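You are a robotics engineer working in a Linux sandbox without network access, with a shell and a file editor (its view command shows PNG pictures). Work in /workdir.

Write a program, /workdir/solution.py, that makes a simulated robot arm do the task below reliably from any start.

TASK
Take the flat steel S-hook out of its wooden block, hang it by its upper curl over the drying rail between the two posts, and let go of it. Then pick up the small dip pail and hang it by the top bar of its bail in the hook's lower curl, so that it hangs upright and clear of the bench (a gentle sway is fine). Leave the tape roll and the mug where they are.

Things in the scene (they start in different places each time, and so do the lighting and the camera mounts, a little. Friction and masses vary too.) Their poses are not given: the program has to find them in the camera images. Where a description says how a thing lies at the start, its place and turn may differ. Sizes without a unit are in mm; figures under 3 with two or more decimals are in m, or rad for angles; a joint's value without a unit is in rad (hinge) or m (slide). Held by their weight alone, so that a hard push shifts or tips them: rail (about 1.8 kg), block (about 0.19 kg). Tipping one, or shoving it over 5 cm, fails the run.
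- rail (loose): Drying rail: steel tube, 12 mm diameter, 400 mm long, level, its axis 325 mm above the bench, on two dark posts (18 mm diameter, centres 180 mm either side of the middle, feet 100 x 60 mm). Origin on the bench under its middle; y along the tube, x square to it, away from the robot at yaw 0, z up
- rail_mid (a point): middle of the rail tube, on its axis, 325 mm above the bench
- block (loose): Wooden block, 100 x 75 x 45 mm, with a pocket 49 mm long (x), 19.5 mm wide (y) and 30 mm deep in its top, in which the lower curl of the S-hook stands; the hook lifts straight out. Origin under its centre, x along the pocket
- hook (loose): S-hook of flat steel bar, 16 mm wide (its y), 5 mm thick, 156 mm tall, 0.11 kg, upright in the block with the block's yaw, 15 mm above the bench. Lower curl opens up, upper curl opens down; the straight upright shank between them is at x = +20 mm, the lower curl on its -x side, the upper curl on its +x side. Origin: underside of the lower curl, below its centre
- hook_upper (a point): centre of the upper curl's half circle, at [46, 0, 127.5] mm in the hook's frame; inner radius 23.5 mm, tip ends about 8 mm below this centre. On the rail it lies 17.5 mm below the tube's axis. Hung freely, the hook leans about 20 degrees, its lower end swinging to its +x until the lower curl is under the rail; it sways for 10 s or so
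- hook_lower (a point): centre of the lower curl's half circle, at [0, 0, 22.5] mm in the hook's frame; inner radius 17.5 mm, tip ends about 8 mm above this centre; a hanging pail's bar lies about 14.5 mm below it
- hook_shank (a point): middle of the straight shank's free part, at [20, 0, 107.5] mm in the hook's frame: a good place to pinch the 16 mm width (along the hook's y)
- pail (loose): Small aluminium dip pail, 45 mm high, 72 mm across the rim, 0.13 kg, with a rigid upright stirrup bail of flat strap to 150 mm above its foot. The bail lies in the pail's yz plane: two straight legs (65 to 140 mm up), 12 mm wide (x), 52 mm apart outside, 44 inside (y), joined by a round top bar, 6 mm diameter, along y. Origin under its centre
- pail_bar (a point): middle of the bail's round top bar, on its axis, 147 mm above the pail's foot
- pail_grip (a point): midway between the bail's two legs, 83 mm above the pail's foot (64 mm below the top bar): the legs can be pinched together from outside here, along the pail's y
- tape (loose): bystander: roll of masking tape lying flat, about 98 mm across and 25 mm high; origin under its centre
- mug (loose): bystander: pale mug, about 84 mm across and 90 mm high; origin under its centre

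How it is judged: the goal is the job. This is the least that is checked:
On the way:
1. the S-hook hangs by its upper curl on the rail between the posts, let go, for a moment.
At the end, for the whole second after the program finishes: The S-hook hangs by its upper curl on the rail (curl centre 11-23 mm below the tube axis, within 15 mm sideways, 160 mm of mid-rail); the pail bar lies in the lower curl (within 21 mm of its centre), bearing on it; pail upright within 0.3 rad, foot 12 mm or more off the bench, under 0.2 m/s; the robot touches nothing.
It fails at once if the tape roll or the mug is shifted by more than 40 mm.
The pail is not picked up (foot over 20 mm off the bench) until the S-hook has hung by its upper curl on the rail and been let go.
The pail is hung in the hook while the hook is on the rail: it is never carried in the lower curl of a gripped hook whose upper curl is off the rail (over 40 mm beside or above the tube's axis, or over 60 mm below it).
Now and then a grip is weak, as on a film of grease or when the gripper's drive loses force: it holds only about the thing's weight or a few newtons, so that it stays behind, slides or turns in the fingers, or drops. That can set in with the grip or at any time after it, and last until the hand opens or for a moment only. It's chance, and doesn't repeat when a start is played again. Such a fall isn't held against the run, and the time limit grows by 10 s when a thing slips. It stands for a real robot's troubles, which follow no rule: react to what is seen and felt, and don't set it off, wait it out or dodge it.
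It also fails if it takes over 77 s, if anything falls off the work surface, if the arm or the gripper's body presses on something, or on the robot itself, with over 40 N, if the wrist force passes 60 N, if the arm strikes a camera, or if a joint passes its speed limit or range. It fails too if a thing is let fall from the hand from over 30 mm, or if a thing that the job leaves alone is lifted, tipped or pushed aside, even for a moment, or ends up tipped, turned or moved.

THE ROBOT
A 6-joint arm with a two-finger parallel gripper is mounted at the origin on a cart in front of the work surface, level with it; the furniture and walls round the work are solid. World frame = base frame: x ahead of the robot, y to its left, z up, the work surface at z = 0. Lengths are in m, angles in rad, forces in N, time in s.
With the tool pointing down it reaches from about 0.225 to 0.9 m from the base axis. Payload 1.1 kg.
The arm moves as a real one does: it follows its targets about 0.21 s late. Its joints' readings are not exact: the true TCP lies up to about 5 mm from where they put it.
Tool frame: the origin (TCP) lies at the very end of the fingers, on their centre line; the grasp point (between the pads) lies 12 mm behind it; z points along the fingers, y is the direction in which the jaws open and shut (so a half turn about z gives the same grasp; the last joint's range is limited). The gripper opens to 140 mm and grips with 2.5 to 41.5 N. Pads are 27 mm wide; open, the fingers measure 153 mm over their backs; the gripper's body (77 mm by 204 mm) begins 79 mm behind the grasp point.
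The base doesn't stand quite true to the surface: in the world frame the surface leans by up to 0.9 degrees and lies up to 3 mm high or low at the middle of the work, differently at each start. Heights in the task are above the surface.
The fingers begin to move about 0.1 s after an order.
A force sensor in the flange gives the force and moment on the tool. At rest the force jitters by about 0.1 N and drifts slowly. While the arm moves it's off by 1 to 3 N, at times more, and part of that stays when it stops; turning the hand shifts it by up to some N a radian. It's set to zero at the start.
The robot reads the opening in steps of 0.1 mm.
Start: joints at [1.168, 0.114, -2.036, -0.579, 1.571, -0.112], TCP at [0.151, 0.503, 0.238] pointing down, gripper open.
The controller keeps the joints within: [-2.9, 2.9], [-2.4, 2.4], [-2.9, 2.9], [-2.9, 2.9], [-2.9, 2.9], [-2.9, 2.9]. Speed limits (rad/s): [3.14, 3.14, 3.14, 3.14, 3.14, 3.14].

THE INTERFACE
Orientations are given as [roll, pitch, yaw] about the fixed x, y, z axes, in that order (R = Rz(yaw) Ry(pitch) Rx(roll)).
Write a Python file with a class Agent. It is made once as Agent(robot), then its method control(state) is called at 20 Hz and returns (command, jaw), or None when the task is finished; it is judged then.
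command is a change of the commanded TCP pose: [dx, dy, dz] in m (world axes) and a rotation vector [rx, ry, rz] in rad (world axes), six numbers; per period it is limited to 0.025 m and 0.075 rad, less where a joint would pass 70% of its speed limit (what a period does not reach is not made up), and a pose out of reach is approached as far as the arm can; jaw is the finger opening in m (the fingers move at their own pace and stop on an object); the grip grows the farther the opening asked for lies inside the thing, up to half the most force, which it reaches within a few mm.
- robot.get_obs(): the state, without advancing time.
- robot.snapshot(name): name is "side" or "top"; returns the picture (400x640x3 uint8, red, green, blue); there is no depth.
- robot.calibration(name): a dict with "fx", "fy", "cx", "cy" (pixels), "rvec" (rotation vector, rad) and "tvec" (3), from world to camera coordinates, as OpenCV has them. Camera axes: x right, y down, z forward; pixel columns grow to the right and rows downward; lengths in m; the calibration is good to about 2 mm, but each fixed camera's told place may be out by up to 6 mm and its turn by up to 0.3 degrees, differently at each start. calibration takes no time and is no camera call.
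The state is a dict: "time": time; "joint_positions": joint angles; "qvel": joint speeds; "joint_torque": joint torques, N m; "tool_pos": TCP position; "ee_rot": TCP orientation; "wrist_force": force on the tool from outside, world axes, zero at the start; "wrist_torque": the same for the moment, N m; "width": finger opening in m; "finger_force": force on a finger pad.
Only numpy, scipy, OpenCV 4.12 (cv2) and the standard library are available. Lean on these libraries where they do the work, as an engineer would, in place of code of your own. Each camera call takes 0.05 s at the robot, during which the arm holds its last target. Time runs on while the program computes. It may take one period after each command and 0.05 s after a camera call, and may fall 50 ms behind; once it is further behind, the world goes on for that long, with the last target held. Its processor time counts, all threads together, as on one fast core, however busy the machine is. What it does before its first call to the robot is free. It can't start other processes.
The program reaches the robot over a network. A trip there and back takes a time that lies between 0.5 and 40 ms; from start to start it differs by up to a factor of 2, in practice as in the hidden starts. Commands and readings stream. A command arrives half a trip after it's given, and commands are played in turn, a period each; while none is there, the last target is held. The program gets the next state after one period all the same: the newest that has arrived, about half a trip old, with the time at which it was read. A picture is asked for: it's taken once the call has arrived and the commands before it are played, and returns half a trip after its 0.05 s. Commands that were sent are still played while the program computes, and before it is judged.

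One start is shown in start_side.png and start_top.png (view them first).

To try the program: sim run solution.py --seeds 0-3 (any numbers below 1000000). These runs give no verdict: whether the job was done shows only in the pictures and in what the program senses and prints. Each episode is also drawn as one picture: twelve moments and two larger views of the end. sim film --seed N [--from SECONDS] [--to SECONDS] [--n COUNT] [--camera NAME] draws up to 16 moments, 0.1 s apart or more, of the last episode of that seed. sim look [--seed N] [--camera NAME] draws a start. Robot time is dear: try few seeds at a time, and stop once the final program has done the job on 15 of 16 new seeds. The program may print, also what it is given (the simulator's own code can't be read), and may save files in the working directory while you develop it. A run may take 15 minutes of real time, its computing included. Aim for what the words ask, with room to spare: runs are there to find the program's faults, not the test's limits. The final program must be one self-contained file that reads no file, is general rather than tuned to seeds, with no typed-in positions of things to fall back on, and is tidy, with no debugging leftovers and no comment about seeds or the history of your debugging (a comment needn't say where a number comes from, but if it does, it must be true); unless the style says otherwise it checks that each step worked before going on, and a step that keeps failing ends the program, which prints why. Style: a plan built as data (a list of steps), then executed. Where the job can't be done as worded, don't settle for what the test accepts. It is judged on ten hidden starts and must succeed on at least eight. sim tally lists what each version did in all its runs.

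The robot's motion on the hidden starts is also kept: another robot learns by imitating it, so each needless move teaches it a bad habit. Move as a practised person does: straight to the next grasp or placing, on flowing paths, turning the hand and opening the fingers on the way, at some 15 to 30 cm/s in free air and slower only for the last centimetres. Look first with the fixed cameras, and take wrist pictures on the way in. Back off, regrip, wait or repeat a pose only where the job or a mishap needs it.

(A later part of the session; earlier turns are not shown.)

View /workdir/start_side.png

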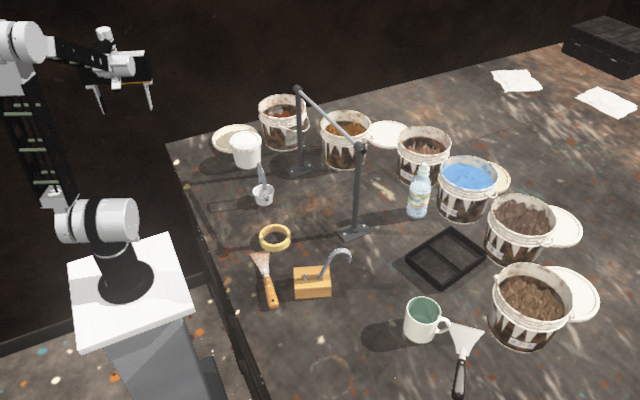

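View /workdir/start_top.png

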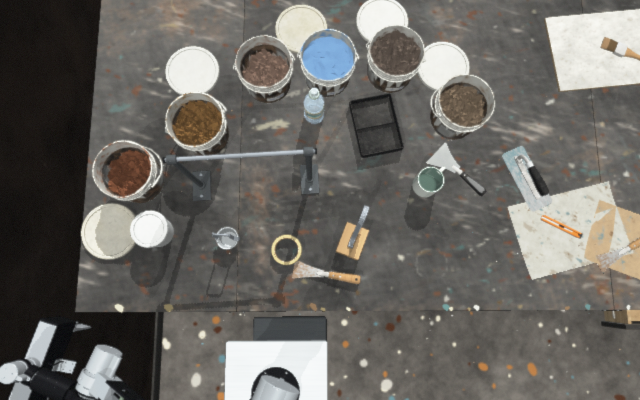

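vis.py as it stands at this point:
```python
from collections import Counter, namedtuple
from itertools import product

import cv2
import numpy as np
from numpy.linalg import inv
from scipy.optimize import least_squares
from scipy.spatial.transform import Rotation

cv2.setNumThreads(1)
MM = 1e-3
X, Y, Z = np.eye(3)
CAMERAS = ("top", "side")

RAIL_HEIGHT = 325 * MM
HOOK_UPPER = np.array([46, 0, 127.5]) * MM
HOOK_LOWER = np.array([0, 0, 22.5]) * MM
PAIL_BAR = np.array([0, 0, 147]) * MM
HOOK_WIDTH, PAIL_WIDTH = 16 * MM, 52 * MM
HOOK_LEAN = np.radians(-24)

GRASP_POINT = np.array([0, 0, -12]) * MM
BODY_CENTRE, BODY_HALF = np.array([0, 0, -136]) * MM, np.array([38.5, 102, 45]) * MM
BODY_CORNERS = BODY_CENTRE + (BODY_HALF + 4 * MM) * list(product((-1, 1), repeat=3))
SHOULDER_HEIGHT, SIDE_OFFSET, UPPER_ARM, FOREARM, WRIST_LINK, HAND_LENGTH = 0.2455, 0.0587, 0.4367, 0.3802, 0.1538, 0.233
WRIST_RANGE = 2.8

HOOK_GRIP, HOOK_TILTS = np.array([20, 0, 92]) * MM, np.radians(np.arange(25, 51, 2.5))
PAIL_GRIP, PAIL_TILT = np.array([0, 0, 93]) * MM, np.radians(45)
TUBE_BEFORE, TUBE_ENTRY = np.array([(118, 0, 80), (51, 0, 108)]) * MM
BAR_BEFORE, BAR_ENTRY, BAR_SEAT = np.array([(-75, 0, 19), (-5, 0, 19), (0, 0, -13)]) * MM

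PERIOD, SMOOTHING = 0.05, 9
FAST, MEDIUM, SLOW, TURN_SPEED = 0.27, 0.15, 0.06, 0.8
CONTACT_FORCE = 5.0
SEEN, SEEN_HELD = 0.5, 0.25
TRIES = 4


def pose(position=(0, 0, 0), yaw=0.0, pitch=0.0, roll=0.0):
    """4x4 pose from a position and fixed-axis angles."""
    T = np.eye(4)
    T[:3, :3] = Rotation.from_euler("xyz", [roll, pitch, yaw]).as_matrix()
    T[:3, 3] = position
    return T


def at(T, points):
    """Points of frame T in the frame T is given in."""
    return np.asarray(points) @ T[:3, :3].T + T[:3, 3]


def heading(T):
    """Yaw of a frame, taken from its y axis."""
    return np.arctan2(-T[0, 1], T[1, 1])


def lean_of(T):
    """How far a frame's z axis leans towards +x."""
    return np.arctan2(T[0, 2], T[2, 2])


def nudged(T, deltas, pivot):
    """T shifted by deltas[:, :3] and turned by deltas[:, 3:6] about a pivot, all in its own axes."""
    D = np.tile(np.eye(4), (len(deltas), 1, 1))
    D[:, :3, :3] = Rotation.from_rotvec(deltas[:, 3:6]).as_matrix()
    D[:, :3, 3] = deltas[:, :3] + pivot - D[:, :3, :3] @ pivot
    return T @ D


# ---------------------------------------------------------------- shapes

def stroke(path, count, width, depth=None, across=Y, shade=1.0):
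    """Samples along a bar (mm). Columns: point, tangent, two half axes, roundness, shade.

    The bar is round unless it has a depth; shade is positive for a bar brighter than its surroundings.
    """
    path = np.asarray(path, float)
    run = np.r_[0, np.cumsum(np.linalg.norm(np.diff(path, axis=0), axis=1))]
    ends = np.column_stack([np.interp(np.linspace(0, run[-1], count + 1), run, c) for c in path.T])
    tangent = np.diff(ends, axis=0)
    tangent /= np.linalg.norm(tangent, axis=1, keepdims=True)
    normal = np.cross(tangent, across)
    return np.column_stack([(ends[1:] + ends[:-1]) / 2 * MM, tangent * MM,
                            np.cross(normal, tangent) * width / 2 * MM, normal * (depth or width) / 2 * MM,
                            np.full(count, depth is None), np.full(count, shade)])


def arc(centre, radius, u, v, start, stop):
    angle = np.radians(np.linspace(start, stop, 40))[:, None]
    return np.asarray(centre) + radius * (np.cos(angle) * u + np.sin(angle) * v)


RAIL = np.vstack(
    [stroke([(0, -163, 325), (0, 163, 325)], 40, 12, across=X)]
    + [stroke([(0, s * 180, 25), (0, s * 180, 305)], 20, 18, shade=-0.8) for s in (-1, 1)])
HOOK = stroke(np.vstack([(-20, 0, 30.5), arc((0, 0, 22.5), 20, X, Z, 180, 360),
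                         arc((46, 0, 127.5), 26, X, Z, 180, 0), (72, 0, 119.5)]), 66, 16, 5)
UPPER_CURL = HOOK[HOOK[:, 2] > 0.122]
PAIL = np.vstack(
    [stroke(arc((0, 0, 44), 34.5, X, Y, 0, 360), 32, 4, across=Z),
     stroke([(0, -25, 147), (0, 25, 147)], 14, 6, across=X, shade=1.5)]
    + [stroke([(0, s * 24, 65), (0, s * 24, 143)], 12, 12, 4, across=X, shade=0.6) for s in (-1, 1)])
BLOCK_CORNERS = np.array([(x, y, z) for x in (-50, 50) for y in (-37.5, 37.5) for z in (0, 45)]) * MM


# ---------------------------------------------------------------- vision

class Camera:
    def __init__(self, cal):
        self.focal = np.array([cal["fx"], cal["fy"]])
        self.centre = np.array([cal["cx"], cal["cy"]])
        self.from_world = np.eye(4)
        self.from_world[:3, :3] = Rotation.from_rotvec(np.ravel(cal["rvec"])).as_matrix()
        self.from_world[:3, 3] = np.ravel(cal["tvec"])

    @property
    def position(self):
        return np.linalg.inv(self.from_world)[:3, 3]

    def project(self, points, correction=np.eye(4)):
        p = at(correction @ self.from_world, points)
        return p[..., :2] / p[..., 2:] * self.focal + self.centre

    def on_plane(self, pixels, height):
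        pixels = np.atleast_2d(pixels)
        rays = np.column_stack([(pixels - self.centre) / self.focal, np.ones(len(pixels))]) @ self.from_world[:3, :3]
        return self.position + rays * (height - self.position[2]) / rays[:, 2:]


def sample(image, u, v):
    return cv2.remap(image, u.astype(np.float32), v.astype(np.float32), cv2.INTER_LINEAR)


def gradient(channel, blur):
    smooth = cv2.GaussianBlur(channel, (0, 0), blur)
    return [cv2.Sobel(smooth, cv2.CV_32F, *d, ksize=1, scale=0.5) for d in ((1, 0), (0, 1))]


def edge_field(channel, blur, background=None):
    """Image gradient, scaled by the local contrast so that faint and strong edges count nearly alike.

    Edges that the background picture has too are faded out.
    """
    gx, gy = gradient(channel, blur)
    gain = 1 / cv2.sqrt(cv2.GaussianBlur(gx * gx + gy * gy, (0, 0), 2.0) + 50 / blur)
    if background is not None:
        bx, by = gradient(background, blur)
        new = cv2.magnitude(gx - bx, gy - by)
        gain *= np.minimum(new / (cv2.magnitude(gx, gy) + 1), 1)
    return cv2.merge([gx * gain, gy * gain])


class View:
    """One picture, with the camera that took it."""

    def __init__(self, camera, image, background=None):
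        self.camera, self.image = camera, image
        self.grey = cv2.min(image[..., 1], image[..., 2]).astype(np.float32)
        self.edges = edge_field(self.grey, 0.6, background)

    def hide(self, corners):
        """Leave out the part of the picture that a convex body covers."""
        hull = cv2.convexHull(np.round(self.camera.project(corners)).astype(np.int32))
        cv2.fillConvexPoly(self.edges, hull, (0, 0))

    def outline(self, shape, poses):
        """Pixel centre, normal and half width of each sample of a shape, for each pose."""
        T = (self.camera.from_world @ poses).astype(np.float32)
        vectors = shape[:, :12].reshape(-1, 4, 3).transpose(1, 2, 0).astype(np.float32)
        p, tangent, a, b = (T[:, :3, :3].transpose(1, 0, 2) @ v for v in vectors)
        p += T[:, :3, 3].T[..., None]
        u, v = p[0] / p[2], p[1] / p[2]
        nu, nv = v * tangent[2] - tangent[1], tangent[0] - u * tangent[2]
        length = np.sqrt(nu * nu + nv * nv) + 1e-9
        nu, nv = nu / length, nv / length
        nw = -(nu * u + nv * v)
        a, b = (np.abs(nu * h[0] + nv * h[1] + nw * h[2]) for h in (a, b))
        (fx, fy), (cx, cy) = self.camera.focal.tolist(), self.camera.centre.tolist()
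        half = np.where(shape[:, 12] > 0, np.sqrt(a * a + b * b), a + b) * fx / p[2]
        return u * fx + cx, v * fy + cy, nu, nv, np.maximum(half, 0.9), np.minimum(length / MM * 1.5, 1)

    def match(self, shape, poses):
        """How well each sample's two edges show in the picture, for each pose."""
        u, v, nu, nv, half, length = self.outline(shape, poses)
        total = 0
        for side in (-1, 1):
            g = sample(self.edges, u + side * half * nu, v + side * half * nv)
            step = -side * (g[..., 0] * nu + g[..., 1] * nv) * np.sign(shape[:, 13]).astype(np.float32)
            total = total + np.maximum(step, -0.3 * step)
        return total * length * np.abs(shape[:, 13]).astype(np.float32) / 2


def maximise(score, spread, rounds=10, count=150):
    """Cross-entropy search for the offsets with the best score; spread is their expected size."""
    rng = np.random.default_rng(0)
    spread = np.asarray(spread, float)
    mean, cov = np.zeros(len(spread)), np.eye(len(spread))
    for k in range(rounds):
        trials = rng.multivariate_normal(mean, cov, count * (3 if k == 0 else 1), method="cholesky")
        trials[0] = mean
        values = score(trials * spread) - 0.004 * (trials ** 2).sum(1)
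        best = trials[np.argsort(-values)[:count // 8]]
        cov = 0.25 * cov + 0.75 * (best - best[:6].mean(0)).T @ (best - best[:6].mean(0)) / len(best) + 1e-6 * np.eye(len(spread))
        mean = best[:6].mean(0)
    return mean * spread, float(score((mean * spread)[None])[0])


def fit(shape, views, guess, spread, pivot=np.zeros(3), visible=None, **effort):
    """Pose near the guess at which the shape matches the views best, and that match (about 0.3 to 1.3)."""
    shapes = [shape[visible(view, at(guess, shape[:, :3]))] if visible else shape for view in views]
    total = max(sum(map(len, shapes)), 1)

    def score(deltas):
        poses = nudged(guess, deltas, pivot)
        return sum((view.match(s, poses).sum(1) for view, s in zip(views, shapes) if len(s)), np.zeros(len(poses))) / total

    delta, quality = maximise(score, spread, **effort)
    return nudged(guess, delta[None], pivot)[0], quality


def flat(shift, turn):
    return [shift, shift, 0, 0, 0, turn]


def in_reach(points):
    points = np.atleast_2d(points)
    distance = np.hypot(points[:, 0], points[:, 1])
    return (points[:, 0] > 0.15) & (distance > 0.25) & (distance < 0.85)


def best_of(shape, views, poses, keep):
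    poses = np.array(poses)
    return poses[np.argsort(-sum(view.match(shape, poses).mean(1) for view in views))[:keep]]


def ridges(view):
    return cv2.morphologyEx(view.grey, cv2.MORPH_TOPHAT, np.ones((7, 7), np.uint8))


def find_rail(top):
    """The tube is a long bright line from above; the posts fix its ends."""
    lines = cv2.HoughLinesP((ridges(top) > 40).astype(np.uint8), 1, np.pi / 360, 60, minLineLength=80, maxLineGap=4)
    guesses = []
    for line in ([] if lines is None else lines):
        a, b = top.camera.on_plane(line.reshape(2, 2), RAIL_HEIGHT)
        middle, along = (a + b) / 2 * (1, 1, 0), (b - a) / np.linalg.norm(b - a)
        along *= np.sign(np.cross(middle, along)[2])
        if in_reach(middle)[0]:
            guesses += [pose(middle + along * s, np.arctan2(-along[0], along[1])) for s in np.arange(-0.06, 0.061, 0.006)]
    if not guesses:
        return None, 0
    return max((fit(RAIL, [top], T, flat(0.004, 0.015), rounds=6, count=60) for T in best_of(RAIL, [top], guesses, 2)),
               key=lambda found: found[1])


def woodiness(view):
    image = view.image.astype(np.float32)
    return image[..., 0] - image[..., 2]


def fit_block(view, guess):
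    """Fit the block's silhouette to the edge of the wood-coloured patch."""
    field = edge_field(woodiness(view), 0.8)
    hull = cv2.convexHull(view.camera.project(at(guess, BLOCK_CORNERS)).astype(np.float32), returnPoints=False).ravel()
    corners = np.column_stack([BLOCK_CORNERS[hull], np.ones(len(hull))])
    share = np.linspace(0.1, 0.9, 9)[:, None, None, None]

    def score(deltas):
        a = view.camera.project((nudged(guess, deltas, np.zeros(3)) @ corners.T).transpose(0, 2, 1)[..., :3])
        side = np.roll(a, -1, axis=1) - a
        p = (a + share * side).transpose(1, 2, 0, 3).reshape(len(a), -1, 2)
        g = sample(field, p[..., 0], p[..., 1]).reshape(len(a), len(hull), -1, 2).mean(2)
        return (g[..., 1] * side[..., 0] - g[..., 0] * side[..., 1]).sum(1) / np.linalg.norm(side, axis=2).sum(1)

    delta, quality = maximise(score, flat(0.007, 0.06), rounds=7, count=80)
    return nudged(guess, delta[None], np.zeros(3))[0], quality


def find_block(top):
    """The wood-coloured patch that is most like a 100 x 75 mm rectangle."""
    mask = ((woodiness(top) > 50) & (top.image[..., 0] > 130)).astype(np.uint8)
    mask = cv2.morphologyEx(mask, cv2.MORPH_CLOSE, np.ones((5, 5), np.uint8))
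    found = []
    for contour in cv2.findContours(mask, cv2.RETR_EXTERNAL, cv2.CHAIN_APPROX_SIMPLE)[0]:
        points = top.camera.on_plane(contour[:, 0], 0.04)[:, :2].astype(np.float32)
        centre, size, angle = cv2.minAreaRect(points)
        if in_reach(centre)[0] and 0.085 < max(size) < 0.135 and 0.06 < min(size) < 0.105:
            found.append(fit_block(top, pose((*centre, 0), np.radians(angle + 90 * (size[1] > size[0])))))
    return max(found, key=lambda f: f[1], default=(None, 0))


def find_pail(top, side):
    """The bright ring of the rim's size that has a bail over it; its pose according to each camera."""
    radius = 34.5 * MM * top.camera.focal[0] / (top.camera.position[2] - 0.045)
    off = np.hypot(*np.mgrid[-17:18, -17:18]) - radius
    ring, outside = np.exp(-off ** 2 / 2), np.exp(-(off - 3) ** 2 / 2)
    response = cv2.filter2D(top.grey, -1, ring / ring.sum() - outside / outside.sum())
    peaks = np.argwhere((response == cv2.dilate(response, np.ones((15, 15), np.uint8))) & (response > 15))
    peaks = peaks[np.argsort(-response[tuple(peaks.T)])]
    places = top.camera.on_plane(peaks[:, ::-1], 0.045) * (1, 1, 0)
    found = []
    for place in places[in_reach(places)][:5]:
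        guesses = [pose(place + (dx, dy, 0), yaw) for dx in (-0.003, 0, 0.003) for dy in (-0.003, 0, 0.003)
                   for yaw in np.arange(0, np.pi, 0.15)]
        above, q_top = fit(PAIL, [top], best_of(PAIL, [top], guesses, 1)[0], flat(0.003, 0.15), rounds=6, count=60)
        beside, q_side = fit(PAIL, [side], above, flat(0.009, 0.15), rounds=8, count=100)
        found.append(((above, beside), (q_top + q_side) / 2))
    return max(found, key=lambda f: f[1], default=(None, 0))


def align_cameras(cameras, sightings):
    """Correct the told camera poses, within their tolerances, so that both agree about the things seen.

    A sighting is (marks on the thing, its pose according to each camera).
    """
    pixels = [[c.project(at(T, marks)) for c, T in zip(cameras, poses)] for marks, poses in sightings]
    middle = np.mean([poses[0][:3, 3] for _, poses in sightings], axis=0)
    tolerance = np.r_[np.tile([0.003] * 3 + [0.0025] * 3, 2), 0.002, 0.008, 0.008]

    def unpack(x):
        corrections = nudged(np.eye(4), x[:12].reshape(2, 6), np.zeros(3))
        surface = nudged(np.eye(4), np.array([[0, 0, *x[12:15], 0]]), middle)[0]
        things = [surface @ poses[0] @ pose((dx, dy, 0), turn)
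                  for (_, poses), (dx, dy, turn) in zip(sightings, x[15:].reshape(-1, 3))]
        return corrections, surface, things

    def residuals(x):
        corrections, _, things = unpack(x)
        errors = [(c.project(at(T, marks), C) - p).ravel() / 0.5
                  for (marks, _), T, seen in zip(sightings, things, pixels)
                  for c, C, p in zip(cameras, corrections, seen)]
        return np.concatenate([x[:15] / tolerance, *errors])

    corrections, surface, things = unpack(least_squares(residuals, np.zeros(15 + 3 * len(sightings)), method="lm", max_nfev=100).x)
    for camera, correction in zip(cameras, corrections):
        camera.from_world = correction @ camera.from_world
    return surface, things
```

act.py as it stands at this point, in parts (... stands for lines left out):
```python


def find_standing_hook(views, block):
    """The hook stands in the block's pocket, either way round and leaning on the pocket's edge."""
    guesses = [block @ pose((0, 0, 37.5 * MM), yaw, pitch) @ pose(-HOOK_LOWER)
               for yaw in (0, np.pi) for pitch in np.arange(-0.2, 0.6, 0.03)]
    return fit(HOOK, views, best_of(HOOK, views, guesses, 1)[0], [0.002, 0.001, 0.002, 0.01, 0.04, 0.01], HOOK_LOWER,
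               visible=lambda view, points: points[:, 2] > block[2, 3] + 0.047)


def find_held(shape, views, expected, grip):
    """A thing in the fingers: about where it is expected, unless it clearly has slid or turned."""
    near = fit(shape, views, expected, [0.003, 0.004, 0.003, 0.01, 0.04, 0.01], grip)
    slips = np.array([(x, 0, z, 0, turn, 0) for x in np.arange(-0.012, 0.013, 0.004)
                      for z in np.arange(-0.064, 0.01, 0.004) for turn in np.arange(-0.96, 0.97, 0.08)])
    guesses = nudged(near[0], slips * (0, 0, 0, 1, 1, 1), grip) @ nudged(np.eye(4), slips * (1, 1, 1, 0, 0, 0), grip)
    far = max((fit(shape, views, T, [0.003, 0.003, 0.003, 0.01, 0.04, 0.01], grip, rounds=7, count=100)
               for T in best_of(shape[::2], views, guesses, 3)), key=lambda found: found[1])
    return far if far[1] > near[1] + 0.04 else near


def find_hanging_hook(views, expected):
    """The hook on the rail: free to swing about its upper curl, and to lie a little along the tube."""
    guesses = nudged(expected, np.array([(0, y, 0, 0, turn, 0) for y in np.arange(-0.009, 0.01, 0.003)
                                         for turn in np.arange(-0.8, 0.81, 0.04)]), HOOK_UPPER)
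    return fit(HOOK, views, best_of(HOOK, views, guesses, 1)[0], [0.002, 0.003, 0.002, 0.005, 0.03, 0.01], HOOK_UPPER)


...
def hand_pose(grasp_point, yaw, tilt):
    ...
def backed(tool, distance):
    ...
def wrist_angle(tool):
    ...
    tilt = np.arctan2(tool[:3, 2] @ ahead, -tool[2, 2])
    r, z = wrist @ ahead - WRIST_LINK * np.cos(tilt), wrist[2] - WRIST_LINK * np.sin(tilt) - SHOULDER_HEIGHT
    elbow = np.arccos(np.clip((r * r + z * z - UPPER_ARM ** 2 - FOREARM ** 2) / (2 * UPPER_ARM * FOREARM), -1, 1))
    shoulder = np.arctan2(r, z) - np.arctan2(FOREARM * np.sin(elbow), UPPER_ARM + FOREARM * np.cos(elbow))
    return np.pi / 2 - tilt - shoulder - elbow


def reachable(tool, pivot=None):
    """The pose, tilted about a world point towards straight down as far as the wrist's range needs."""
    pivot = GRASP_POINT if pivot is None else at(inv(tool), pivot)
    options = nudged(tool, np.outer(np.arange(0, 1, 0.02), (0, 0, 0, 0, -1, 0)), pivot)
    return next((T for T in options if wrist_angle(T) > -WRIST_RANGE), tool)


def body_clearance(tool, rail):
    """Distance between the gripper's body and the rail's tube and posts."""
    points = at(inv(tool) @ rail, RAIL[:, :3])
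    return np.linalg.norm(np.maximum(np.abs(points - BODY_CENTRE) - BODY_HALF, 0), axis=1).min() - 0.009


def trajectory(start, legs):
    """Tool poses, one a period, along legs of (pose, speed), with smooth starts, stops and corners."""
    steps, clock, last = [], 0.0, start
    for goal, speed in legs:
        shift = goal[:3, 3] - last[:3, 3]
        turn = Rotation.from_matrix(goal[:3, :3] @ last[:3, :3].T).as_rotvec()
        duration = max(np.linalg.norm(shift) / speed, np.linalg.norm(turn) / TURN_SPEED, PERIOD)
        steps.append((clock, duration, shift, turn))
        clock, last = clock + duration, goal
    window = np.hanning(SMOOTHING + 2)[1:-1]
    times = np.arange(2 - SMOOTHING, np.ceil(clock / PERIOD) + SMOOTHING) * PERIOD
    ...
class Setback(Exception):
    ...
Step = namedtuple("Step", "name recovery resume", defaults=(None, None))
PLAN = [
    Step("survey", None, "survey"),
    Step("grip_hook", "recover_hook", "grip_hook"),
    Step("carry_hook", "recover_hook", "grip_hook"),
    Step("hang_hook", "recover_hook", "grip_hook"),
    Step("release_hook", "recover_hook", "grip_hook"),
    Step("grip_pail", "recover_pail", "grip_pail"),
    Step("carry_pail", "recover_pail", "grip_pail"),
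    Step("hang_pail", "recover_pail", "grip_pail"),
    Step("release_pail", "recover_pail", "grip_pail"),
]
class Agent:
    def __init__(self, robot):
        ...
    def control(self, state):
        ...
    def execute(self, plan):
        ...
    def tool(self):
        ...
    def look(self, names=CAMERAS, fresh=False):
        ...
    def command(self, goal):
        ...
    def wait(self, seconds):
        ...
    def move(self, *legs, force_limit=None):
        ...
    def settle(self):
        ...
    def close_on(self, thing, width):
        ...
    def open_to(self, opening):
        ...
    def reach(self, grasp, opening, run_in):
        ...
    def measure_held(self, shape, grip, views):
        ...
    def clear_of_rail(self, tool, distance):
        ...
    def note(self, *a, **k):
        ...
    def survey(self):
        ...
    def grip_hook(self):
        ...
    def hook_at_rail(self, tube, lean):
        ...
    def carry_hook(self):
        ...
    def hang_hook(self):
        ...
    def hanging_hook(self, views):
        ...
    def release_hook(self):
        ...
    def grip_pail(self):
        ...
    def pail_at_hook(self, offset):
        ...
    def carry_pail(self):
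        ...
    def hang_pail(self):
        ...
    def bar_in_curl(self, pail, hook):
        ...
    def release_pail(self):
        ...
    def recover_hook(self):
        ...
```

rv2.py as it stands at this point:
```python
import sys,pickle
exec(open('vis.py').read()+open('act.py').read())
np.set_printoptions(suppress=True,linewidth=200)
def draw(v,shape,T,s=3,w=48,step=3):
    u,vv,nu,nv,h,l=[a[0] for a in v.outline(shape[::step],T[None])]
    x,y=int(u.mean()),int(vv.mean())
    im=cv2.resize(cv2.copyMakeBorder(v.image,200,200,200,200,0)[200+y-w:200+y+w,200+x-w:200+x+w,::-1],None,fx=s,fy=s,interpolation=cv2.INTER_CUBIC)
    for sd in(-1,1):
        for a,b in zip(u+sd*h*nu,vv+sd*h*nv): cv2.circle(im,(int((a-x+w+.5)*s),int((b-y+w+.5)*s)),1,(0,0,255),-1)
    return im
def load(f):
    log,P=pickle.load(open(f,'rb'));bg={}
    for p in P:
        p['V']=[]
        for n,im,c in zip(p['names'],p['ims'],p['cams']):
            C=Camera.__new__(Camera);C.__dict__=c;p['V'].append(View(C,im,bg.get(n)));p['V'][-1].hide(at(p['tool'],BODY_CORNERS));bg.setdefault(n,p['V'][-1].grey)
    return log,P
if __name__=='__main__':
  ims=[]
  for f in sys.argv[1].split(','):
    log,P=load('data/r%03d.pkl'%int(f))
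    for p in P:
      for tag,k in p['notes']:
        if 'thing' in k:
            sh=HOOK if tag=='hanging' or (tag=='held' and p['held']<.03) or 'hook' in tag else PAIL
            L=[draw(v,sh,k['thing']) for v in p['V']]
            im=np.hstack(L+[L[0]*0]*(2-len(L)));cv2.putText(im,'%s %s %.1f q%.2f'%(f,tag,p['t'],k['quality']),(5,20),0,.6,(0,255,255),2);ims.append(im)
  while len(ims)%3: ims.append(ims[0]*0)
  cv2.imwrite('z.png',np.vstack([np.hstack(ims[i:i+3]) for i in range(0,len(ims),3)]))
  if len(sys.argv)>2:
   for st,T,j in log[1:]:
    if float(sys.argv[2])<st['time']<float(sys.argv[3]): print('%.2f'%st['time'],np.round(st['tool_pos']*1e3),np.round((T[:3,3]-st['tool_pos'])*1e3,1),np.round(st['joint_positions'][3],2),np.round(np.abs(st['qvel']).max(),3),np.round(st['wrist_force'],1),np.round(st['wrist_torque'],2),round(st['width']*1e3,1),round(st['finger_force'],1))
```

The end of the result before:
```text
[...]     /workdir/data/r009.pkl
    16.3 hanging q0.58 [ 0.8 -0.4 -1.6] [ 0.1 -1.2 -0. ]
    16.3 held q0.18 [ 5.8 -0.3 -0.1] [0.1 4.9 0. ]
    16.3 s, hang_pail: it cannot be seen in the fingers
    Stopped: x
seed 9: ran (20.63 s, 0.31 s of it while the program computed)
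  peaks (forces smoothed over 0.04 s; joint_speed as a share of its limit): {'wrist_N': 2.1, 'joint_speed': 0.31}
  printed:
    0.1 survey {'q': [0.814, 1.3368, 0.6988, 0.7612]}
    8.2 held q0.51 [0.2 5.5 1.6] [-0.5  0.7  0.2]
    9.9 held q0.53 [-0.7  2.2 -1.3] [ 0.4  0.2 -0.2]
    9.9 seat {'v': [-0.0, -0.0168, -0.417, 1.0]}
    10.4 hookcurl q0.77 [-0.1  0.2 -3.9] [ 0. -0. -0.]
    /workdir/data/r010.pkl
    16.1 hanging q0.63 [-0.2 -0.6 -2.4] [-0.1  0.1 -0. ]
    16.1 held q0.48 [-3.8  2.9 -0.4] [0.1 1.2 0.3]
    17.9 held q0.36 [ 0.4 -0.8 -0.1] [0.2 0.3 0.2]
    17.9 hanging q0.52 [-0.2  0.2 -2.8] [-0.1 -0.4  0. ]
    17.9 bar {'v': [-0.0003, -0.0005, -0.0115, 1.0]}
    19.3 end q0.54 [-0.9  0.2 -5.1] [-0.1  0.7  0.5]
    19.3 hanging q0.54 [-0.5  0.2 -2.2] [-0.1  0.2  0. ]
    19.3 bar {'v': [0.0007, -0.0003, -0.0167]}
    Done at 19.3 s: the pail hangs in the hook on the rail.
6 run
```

```bash
cd /workdir; python3 rv2.py 5,6,9 12.5 16.3 | awk 'NR%2==0'
```

View /workdir/z.png

```text
12.56 [391. 111. 147.] [  3.7   2.8 -27. ] -2.63 0.523 [-3.2  6.3 -4.6] [-0.12  0.41 -0.05] 95.0 0.0
12.66 [399. 115. 135.] [  3.5   2.1 -25.4] -2.65 0.472 [-3.6  6.  -4. ] [-0.12  0.4  -0.06] 95.0 0.0
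12.76 [407. 117. 124.] [  1.3   1.2 -21.9] -2.67 0.396 [-2.7  6.4 -4.6] [-0.13  0.39 -0.06] 95.0 0.0
12.86 [414. 120. 115.] [ -1.6   0.1 -17.6] -2.68 0.305 [-2.4  5.2 -4.6] [-0.11  0.41 -0.05] 95.0 0.0
12.96 [420. 122. 107.] [ -3.9  -0.7 -14.6] -2.68 0.225 [-2.3  5.7 -5.1] [-0.12  0.39 -0.06] 95.0 0.0
13.06 [425. 124. 101.] [ -5.3  -1.3 -13. ] -2.68 0.176 [-2.9  5.4 -5. ] [-0.13  0.39 -0.04] 95.0 0.0
13.16 [429. 125.  96.] [ -6.6  -1.9 -11.5] -2.68 0.15 [-2.3  6.  -4.5] [-0.12  0.4  -0.05] 95.0 0.0
13.26 [433. 126.  91.] [-8.6 -2.6 -8.8] -2.69 0.124 [-2.6  5.9 -5.3] [-0.13  0.39 -0.05] 95.0 0.0
13.36 [435. 127.  87.] [-10.8  -3.4  -5.9] -2.69 0.082 [-2.8  5.5 -4.6] [-0.12  0.4  -0.04] 95.0 0.0
13.46 [437. 128.  85.] [-12.3  -3.9  -3.9] -2.69 0.041 [-3.   5.9 -4.5] [-0.12  0.39 -0.06] 95.0 0.0
13.56 [437. 128.  85.] [-13.1  -4.2  -3. ] -2.69 0.019 [-2.9  5.5 -4.3] [-0.11  0.4  -0.06] 95.0 0.0
13.66 [438. 128.  84.] [-13.4  -4.3  -2.6] -2.69 0.007 [-3.3  6.1 -4.1] [-0.12  0.4  -0.05] 91.4 0.0
13.76 [438. 128.  84.] [-13.5  -4.3  -2.5] -2.69 0.003 [-3.2  6.  -4.3] [-0.1   0.4  -0.04] 73.2 0.0
13.86 [438. 128.  84.] [-13.6  -4.4  -2.4] -2.69 0.125 [-3.3  8.1 -2.7] [0.06 0.27 0.01] 51.8 3.8
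13.96 [438. 128.  84.] [-13.7  -4.3  -2.4] -2.69 0.001 [-3.3  6.1 -3.5] [-0.16  0.32 -0.04] 51.4 20.7
14.06 [438. 128.  84.] [-13.7  -4.3  -1.6] -2.69 0.001 [-3.2  6.1 -3.2] [-0.12  0.29 -0.05] 51.4 20.7
14.16 [438. 128.  84.] [-13.7  -4.3   3.1] -2.68 0.036 [-3.5  5.9 -3.4] [-0.13  0.3  -0.06] 51.4 20.7
14.26 [438. 128.  85.] [-13.7  -4.3  12.8] -2.67 0.158 [-2.8  6.  -6.6] [-0.18  0.57 -0.06] 51.4 20.7
14.36 [438. 128.  90.] [-13.7  -4.3  21.4] -2.65 0.376 [-2.6  6.7 -6.7] [-0.18  0.55 -0.06] 51.4 20.7
14.46 [438. 128. 100.] [-13.7  -4.5  25.7] -2.61 0.566 [-2.7  6.5 -6.8] [-0.17  0.55 -0.05] 51.4 20.7
14.56 [439. 128. 113.] [-11.   -7.4  23.4] -2.56 0.655 [-3.1  6.9 -6.3] [-0.17  0.53 -0.06] 51.4 20.7
14.66 [440. 128. 126.] [ -2.3 -16.   15.8] -2.5 0.6 [-3.6  6.3 -5.9] [-0.13  0.54 -0.04] 51.4 20.7
14.76 [444. 124. 135.] [ 10.6 -27.4   8.2] -2.45 0.552 [-3.2  6.8 -6.3] [-0.09  0.57 -0.01] 51.4 20.7
14.86 [454. 115. 141.] [ 20.5 -36.4   4. ] -2.39 0.546 [-4.3  6.4 -6.7] [-0.11  0.56 -0.03] 51.4 20.7
14.96 [469. 101. 144.] [ 25.2 -41.1   2.4] -2.34 0.543 [-3.5  6.9 -5.5] [-0.12  0.56 -0.04] 51.4 20.7
15.06 [487.  85. 145.] [ 27.2 -43.1   1.9] -2.28 0.531 [-3.8  7.  -5.6] [-0.12  0.55 -0.04] 51.4 20.7
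15.16 [506.  67. 147.] [ 28.  -44.    1.8] -2.23 0.512 [-3.   7.4 -6.6] [-0.09  0.56 -0.05] 51.4 20.7
15.26 [525.  50. 148.] [ 28.3 -44.4   1.8] -2.18 0.489 [-2.7  7.8 -5.9] [-0.07  0.58 -0.06] 51.4 20.7
15.36 [545.  32. 150.] [ 28.3 -44.6   1.4] -2.13 0.504 [-3.1  8.9 -6.6] [-0.06  0.56 -0.08] 51.4 20.7
15.46 [565.  13. 152.] [ 28.  -44.4   0.7] -2.09 0.526 [-3.4  7.3 -5.6] [-0.04  0.56 -0.07] 51.4 20.7
15.56 [585.  -5. 153.] [ 25.  -41.7   0.5] -2.04 0.536 [-2.2  8.1 -5.5] [-0.04  0.56 -0.08] 51.4 20.7
15.66 [604. -22. 154.] [ 16.2 -33.5  -0.1] -2.0 0.491 [-1.7  7.7 -5.8] [-0.04  0.54 -0.07] 51.4 20.7
15.76 [619. -36. 155.] [  4.2 -22.3  -1.1] -1.97 0.359 [-1.3  6.7 -7. ] [-0.04  0.51 -0.11] 51.4 20.7
15.86 [628. -45. 156.] [ -5.1 -13.4  -1.8] -1.95 0.2 [-1.7  7.1 -5.9] [-0.02  0.52 -0.09] 51.4 20.7
15.96 [633. -49. 156.] [-9.7 -8.8 -1.9] -1.94 0.089 [-2.4  7.8 -6.2] [ 0.    0.54 -0.08] 51.4 20.7
16.06 [635. -52. 156.] [-11.7  -6.6  -1.9] -1.94 0.04 [-2.7  7.9 -6.2] [ 0.02  0.57 -0.07] 51.4 20.7
16.16 [636. -53. 156.] [-12.6  -5.6  -1.9] -1.93 0.02 [-2.8  7.9 -6.3] [ 0.02  0.57 -0.06] 51.4 20.7
```

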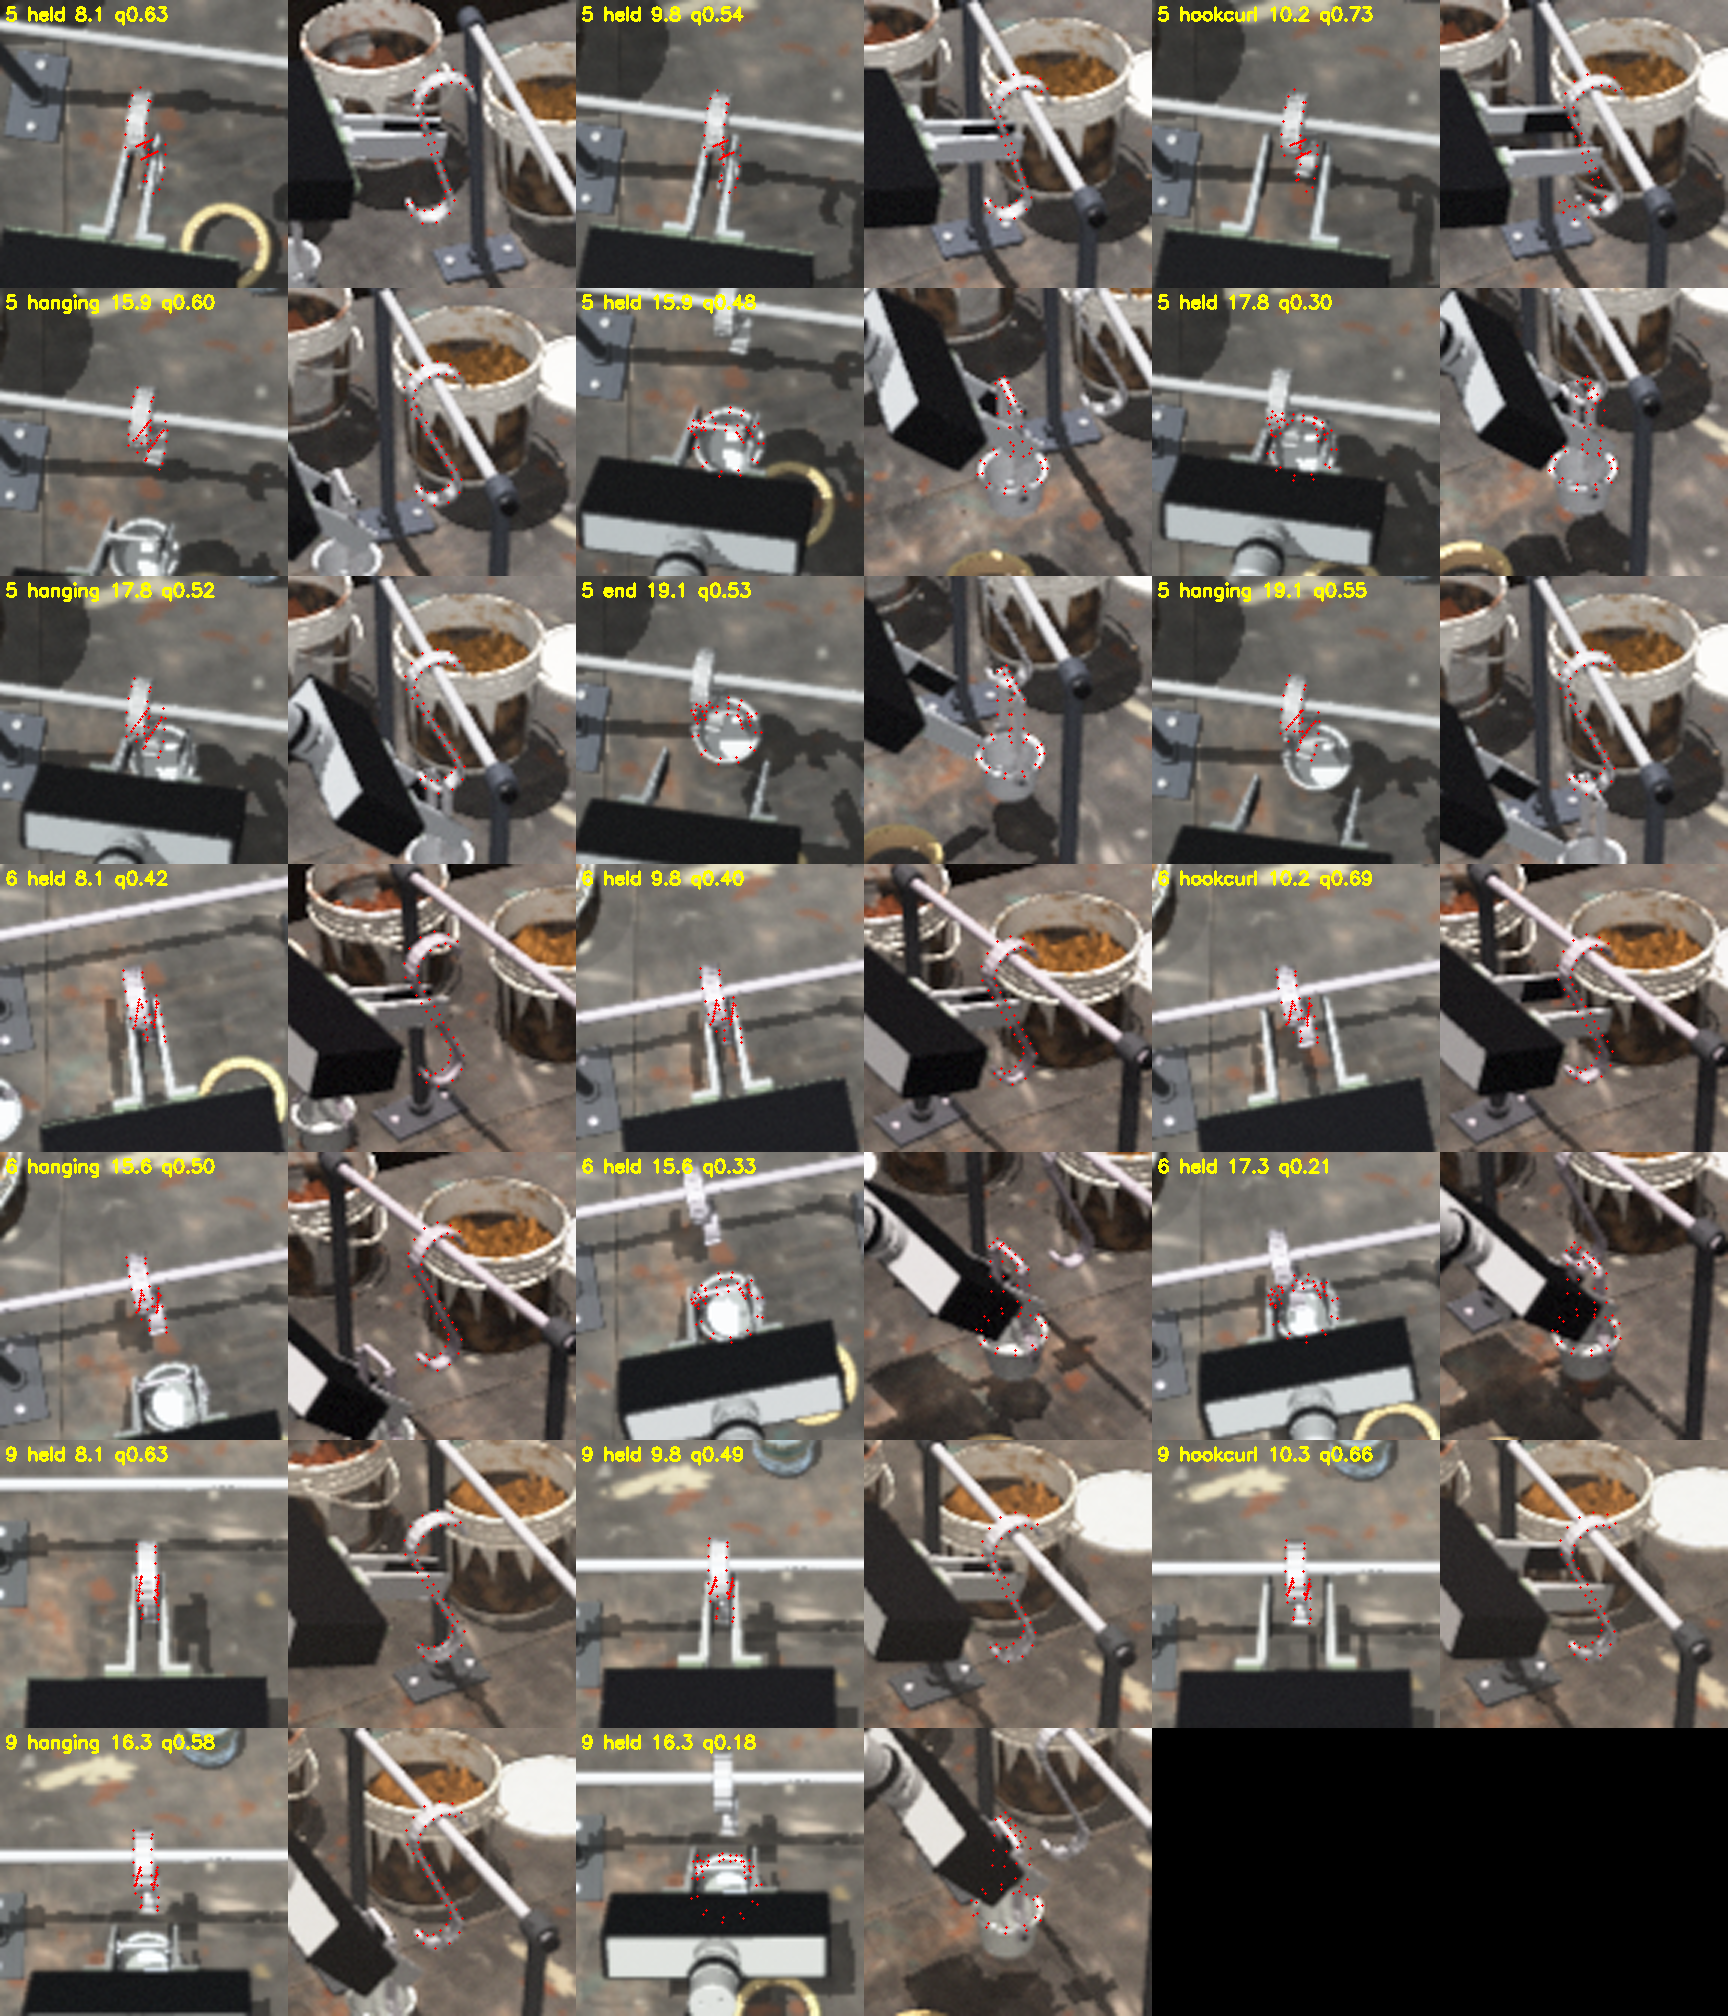

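```bash
cd /workdir; python3 - <<'E'
def rep(s,a,b):
    assert s.count(a)==1,a
    return s.replace(a,b)
s=open('vis.py').read()
a=s.index("    def hide(");b=s.index("    def outline(");s=s[:a]+'''    def visible(self, points):
        """Which world points are not behind one of the boxes that are in the way."""
        seen = np.ones(len(points), bool)
        for frame, half in self.boxes:
            start, eye = at(inv(frame), points), at(inv(frame), self.camera.position)
            crossings = (np.array([-half, half])[:, None] - start) / (eye - start + 1e-9)
            seen &= np.maximum(crossings.min(0).max(1), 0) > crossings.max(0).min(1)
        return seen

'''+s[b:]
s=rep(s,'''background=None):
        self.camera, self.image = camera, image''','''background=None, boxes=()):
        self.camera, self.image, self.boxes = camera, image, list(boxes)''')
s=rep(s,"BODY_CORNERS = BODY_CENTRE + (BODY_HALF + 4 * MM) * list(product((-1, 1), repeat=3))\n","FINGER_HALF = np.array([13.5, 3.3, 45.5]) * MM\n")
s=rep(s,"from itertools import product\n","")
s=rep(s,"import least_squares","import brentq, least_squares")
s=rep(s,"visible=None, **effort","**effort")
s=rep(s,"shape[visible(view, at(guess, shape[:, :3]))] if visible else shape for","shape[view.visible(at(guess, shape[:, :3]))] for")
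s=rep(s,"total = max(sum(map(len, shapes)), 1)","total = max(sum(map(len, shapes)), len(shape) * len(views) / 2)")
s=rep(s,"for s in (-1, 1)])\nBLOCK","for s in (-1, 1)]\n    + [stroke([(0, 0, z - 5), (0, 0, z + 5)], 2, WALL0 + WALL1 * z, shade=0.8) for z in (8, 18, 28)])\nBLOCK")
s=rep(s,"UPPER_CURL =","WALL0,WALL1=54,.36\nUPPER_CURL =")
s=rep(s,"(0, 0, -13)]","(0, 0, -15.5)]")
open('vis.py','w').write(s)
s=open('act.py').read()
a=s.index("def find_standing_hook");b=s.index("def find_hanging_hook")
s=s[:a]+'''def find_standing_hook(views, block):
    """The hook stands in the block's pocket, either way round and leaning on the pocket's edge."""
    guesses = [block @ pose((0, 0, 37.5 * MM), yaw, pitch) @ pose(-HOOK_LOWER)
               for yaw in (0, np.pi) for pitch in np.arange(-0.2, 0.6, 0.03)]
    showing = HOOK[HOOK[:, 2] > 0.04]
    return fit(showing, views, best_of(showing, views, guesses, 1)[0], [0.002, 0.001, 0.002, 0.01, 0.04, 0.01], HOOK_LOWER)


def find_held(shape, views, expected, grip, most_turn):
    """A thing in the fingers: about where it is expected, unless it clearly has slid or turned."""
    spread = [0.003, 0.004, 0.003, 0.005, most_turn / 20, 0.005]
    near = fit(shape, views, expected, spread, grip)
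    slips = np.array([(x, 0, z, 0, turn, 0) for x in np.arange(-0.012, 0.013, 0.004)
                      for z in np.arange(-0.064, 0.01, 0.004) for turn in np.arange(-most_turn, most_turn + 0.01, 0.075)])
    guesses = nudged(near[0], slips * (0, 0, 0, 1, 1, 1), grip) @ nudged(np.eye(4), slips * (1, 1, 1, 0, 0, 0), grip)
    far = max((fit(shape, views, T, spread, grip, rounds=7, count=100) for T in best_of(shape[::2], views, guesses, 3)),
              key=lambda found: found[1])
    return far if far[1] > near[1] + 0.05 else near


'''+s[b:]
a=s.index("def reachable");b=s.index("def body_clearance")
s=s[:a]+'''def reachable(tool, pivot=None):
    """The pose, tilted about a world point towards straight down as far as the wrist's range needs."""
    if wrist_angle(tool) > -WRIST_RANGE:
        return tool
    pivot = GRASP_POINT if pivot is None else at(inv(tool), pivot)

    def tilted(angle):
        return nudged(tool, np.array([(0, 0, 0, 0, -angle, 0)]), pivot)[0]

    return tilted(brentq(lambda angle: wrist_angle(tilted(angle)) + WRIST_RANGE + 1e-9, -0.01, 1.2, xtol=1e-4))


def hand_boxes(tool, opening):
    """The gripper's body and fingers, each as a frame and its half sizes."""
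    fingers = [(tool @ pose((0, side * (opening / 2 + FINGER_HALF[1] + MM), -FINGER_HALF[2])), FINGER_HALF) for side in (-1, 1)]
    return [(tool @ pose(BODY_CENTRE), BODY_HALF), *fingers]


'''+s[b:]
s=rep(s,"    return poses\n","    return [reachable(T) for T in poses]\n")
open('act.py','w').write(s)
s=open('rv2.py').read()
s=rep(s,"p['V'][-1].hide(at(p['tool'],BODY_CORNERS));","p['V'][-1].boxes=hand_boxes(p['tool']@pose((0,p['in_hand'][1,3] if p['in_hand'] is not None else 0,0)),min(log,key=lambda l:abs(l[0]['time']-p['t']))[0]['width']);")
open('rv2.py','w').write(s)
E
cat > ev.py <<'E'
from rv2 import *
import glob
np.set_printoptions(precision=1)
def d(a,b,p): rel=inv(a)@b; return np.r_[(at(rel,p)-p)*1e3,Rotation.from_matrix(rel[:3,:3]).as_rotvec()[1]*57.3]
R=[load(f) for f in sorted(glob.glob('data/r0*.pkl'))[1:]]
for i,(log,P) in enumerate(R):
  ff=np.array([(s['finger_force'],s['width']) for s,_,j in log if j==0]);print(i+1,'low-force samples',((ff[:,0]<15)&(ff[:,0]>0)).sum())
  for p in P:
    for tag,k in p['notes']:
      if tag=='held':
        sh,g,mt,pt=(HOOK,HOOK_GRIP,.9,HOOK_UPPER) if p['held']<.03 else (PAIL,PAIL_GRIP,.3,PAIL_BAR)
        T,q=find_held(sh,p['V'],k['before'],g,mt)
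        # pretend it slid: start from a wrong expectation
        W=k['before']@pose((0.003,0,.03))@pose(g,0,-.6*mt)@pose(-g)
        T2,q2=find_held(sh,p['V'],W,g+(0,0,-.03),mt)
        print('   ','hook' if sh is HOOK else 'pail','%.2f'%q,d(k['before'],T,pt),'| wide %.2f'%q2,d(T,T2,pt))
# wall size
for w0,w1 in((50,.36),(52,.36),(54,.36),(56,.36),(58,.3),(60,.2),(62,.15),(64,.1)):
  o=[]
  for z in(8,18,28):
    sh=stroke([(0,0,z-5),(0,0,z+5)],4,w0+w1*z)
    o.append(np.mean([P[0]['V'][1].match(sh,P[1]['pail'][None]).mean() for _,P in R])*10)
  print(w0,w1,np.array(o))
E
OMP_NUM_THREADS=1 python3 ev.py
```

```text
1 low-force samples 1
    hook 0.72 [ 3.8  7.3 -0.1  1.2] | wide 0.67 [ 0.6 -0.1  0.4  0.4]
    hook 0.56 [-0.1  1.3  0.1 -0.9] | wide 0.53 [ 1.5  0.2 -1.8  1. ]
    hook 0.51 [-0.   0.8 -0.2  0.2] | wide 0.42 [-74.1  13.7   8.7 -66.6]
    hook 0.50 [ 0.2 -0.1 -0.1  0.3] | wide 0.42 [-78.7  14.5   2.6 -69.9]
    hook 0.50 [ 0.5  0.6 -1.4  0.6] | wide 0.40 [-58.2  11.9  23.9 -54.9]
2 low-force samples 2
    hook 0.46 [ 1.2  0.1 -3.9 -0.2] | wide 0.49 [  1.1   5.8  -7.  -19.8]
    hook 0.38 [-0.2  0.9  1.4 -0.3] | wide 0.38 [-36.6   4.6  24.3 -42.2]
    pail 0.49 [ 1.   2.4  2.1 -0.4] | wide 0.49 [ 0.3  0.6 -1.5 -0.7]
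    pail 0.27 [1.8 0.5 0.7 0.2] | wide 0.30 [-13.1  -4.7  13.8 -10.4]
3 low-force samples 2
    hook 0.57 [ 1.3  5.4 -0.4 -0.5] | wide 0.59 [  0.5   1.6  -1.3 -16.9]
    hook 0.54 [ 0.7  1.2 -0.8 -0.6] | wide 0.54 [  0.   -0.2   1.1 -18.9]
    pail 0.49 [10.4  1.4 -4.4  5.3] | wide 0.45 [ 0.6  4.7 -3.6 -1.9]
    pail 0.37 [0.9 0.1 0.  0. ] | wide 0.22 [-7.6  1.1 28.  -9.5]
4 low-force samples 1
    hook 0.52 [-2.5  3.5  2.4  0.4] | wide 0.39 [-29.1   8.6  34.6 -33.7]
    hook 0.45 [-0.9  0.7  1.5 -0.4] | wide 0.35 [-29.4   8.3  35.7 -34.2]
    pail 0.69 [-1.4  1.7  0.5  0.9] | wide 0.73 [-0.5 -2.1  2.3  0.3]
    pail 0.58 [ 2.1  2.5 -2.6  0.7] | wide 0.57 [-0.3 -0.1  0.1 -0.5]
5 low-force samples 2
    hook 0.72 [ 4.5  7.4 -0.5  1.2] | wide 0.69 [ 0.2 -0.2  0.3  0.2]
    hook 0.59 [-0.   1.4  1.2 -0.5] | wide 0.59 [-0.4  1.7 -1.9 -0.3]
    pail 0.68 [-3.7  4.5  0.9  0. ] | wide 0.67 [-0.8 -2.   2.7 -0.3]
    pail 0.42 [-0.8 -0.4  0.9 -0.8] | wide 0.29 [-39.   -0.   -0.7 -22.2]
6 low-force samples 2
    hook 0.46 [ 0.5  2.3  0.5 -0.2] | wide 0.49 [-52.9   8.7  28.1 -42.9]
    hook 0.46 [-0.2  0.2  2.3 -1.2] | wide 0.41 [-47.1   6.4  25.5 -43. ]
    pail 0.68 [-1.7  2.1  3.   0.3] | wide 0.75 [-0.   0.2 -0.  -0.1]
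    pail 0.50 [ 1.8  1.3 -0.3  0.1] | wide 0.48 [-0.3 -1.   0.5 -0.1]
7 low-force samples 4
    hook 0.68 [-0.7  7.1 -6.7  4.4] | wide 0.72 [ 0.3  0.  -0.3  0.3]
    hook 0.61 [ 0.6  1.1 -1.1  0.6] | wide 0.63 [ 0.3  1.5 -1.8  0. ]
    pail 0.75 [-3.7  0.9 -1.7 -0.3] | wide 0.71 [-0.2 -0.2  0.1 -0.2]
    pail 0.54 [ 0.6 -0.9 -0.1 -0.2] | wide 0.56 [-0.4 -0.5  0.3 -0.2]
8 low-force samples 2
    hook 0.46 [ 0.3  4.5 -2.2  1.3] | wide 0.46 [-49.2  10.8  39.9 -38.8]
    hook 0.35 [-0.3  0.9  1.9 -0.4] | wide 0.35 [-28.6   7.9  35.1 -34.2]
    pail 0.59 [-0.1  1.4  2.3  0.2] | wide 0.60 [-1.1 -1.1  3.  -0.4]
    pail 0.40 [-1.6 -0.8  1.3 -0.9] | wide 0.40 [ 1.2  4.3 -3.8 -0.3]
9 low-force samples 2
    hook 0.63 [-0.8  0.2 -4.5  0.4] | wide 0.60 [ -1.    0.7  -1.  -17.7]
    hook 0.51 [0.5 1.1 0.5 0.1] | wide 0.46 [ -1.    2.4  -0.3 -20. ]
    pail 0.44 [1.6 1.3 0.1 0. ] | wide 0.44 [ 8.8 -0.4 -0.1  4.6]
10 low-force samples 2
    hook 0.55 [ 0.8  6.9 -0.3  0.9] | wide 0.56 [-0.8 -0.6  1.6 -0.5]
    hook 0.61 [-0.4  1.7 -1.2  0.3] | wide 0.60 [-0.3  1.2 -2.2 -0.1]
    pail 0.67 [-2.8  2.9 -0.5  1. ] | wide 0.69 [ 0.3 -0.1 -0.2  0.4]
    pail 0.55 [ 0.4 -0.9  0.7  0.2] | wide 0.52 [ 0.6  2.8 -2.5 -0.2]
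50 0.36 [5.7 6.5 5.7]
52 0.36 [5.8 6.4 7.3]
54 0.36 [5.6 5.9 8.6]
56 0.36 [5.1 5.3 9.5]
58 0.3 [4.5 5.  9.5]
60 0.2 [4.  4.9 9.3]
62 0.15 [3.5 4.5 9.5]
64 0.1 [3.  4.1 9.6]
```

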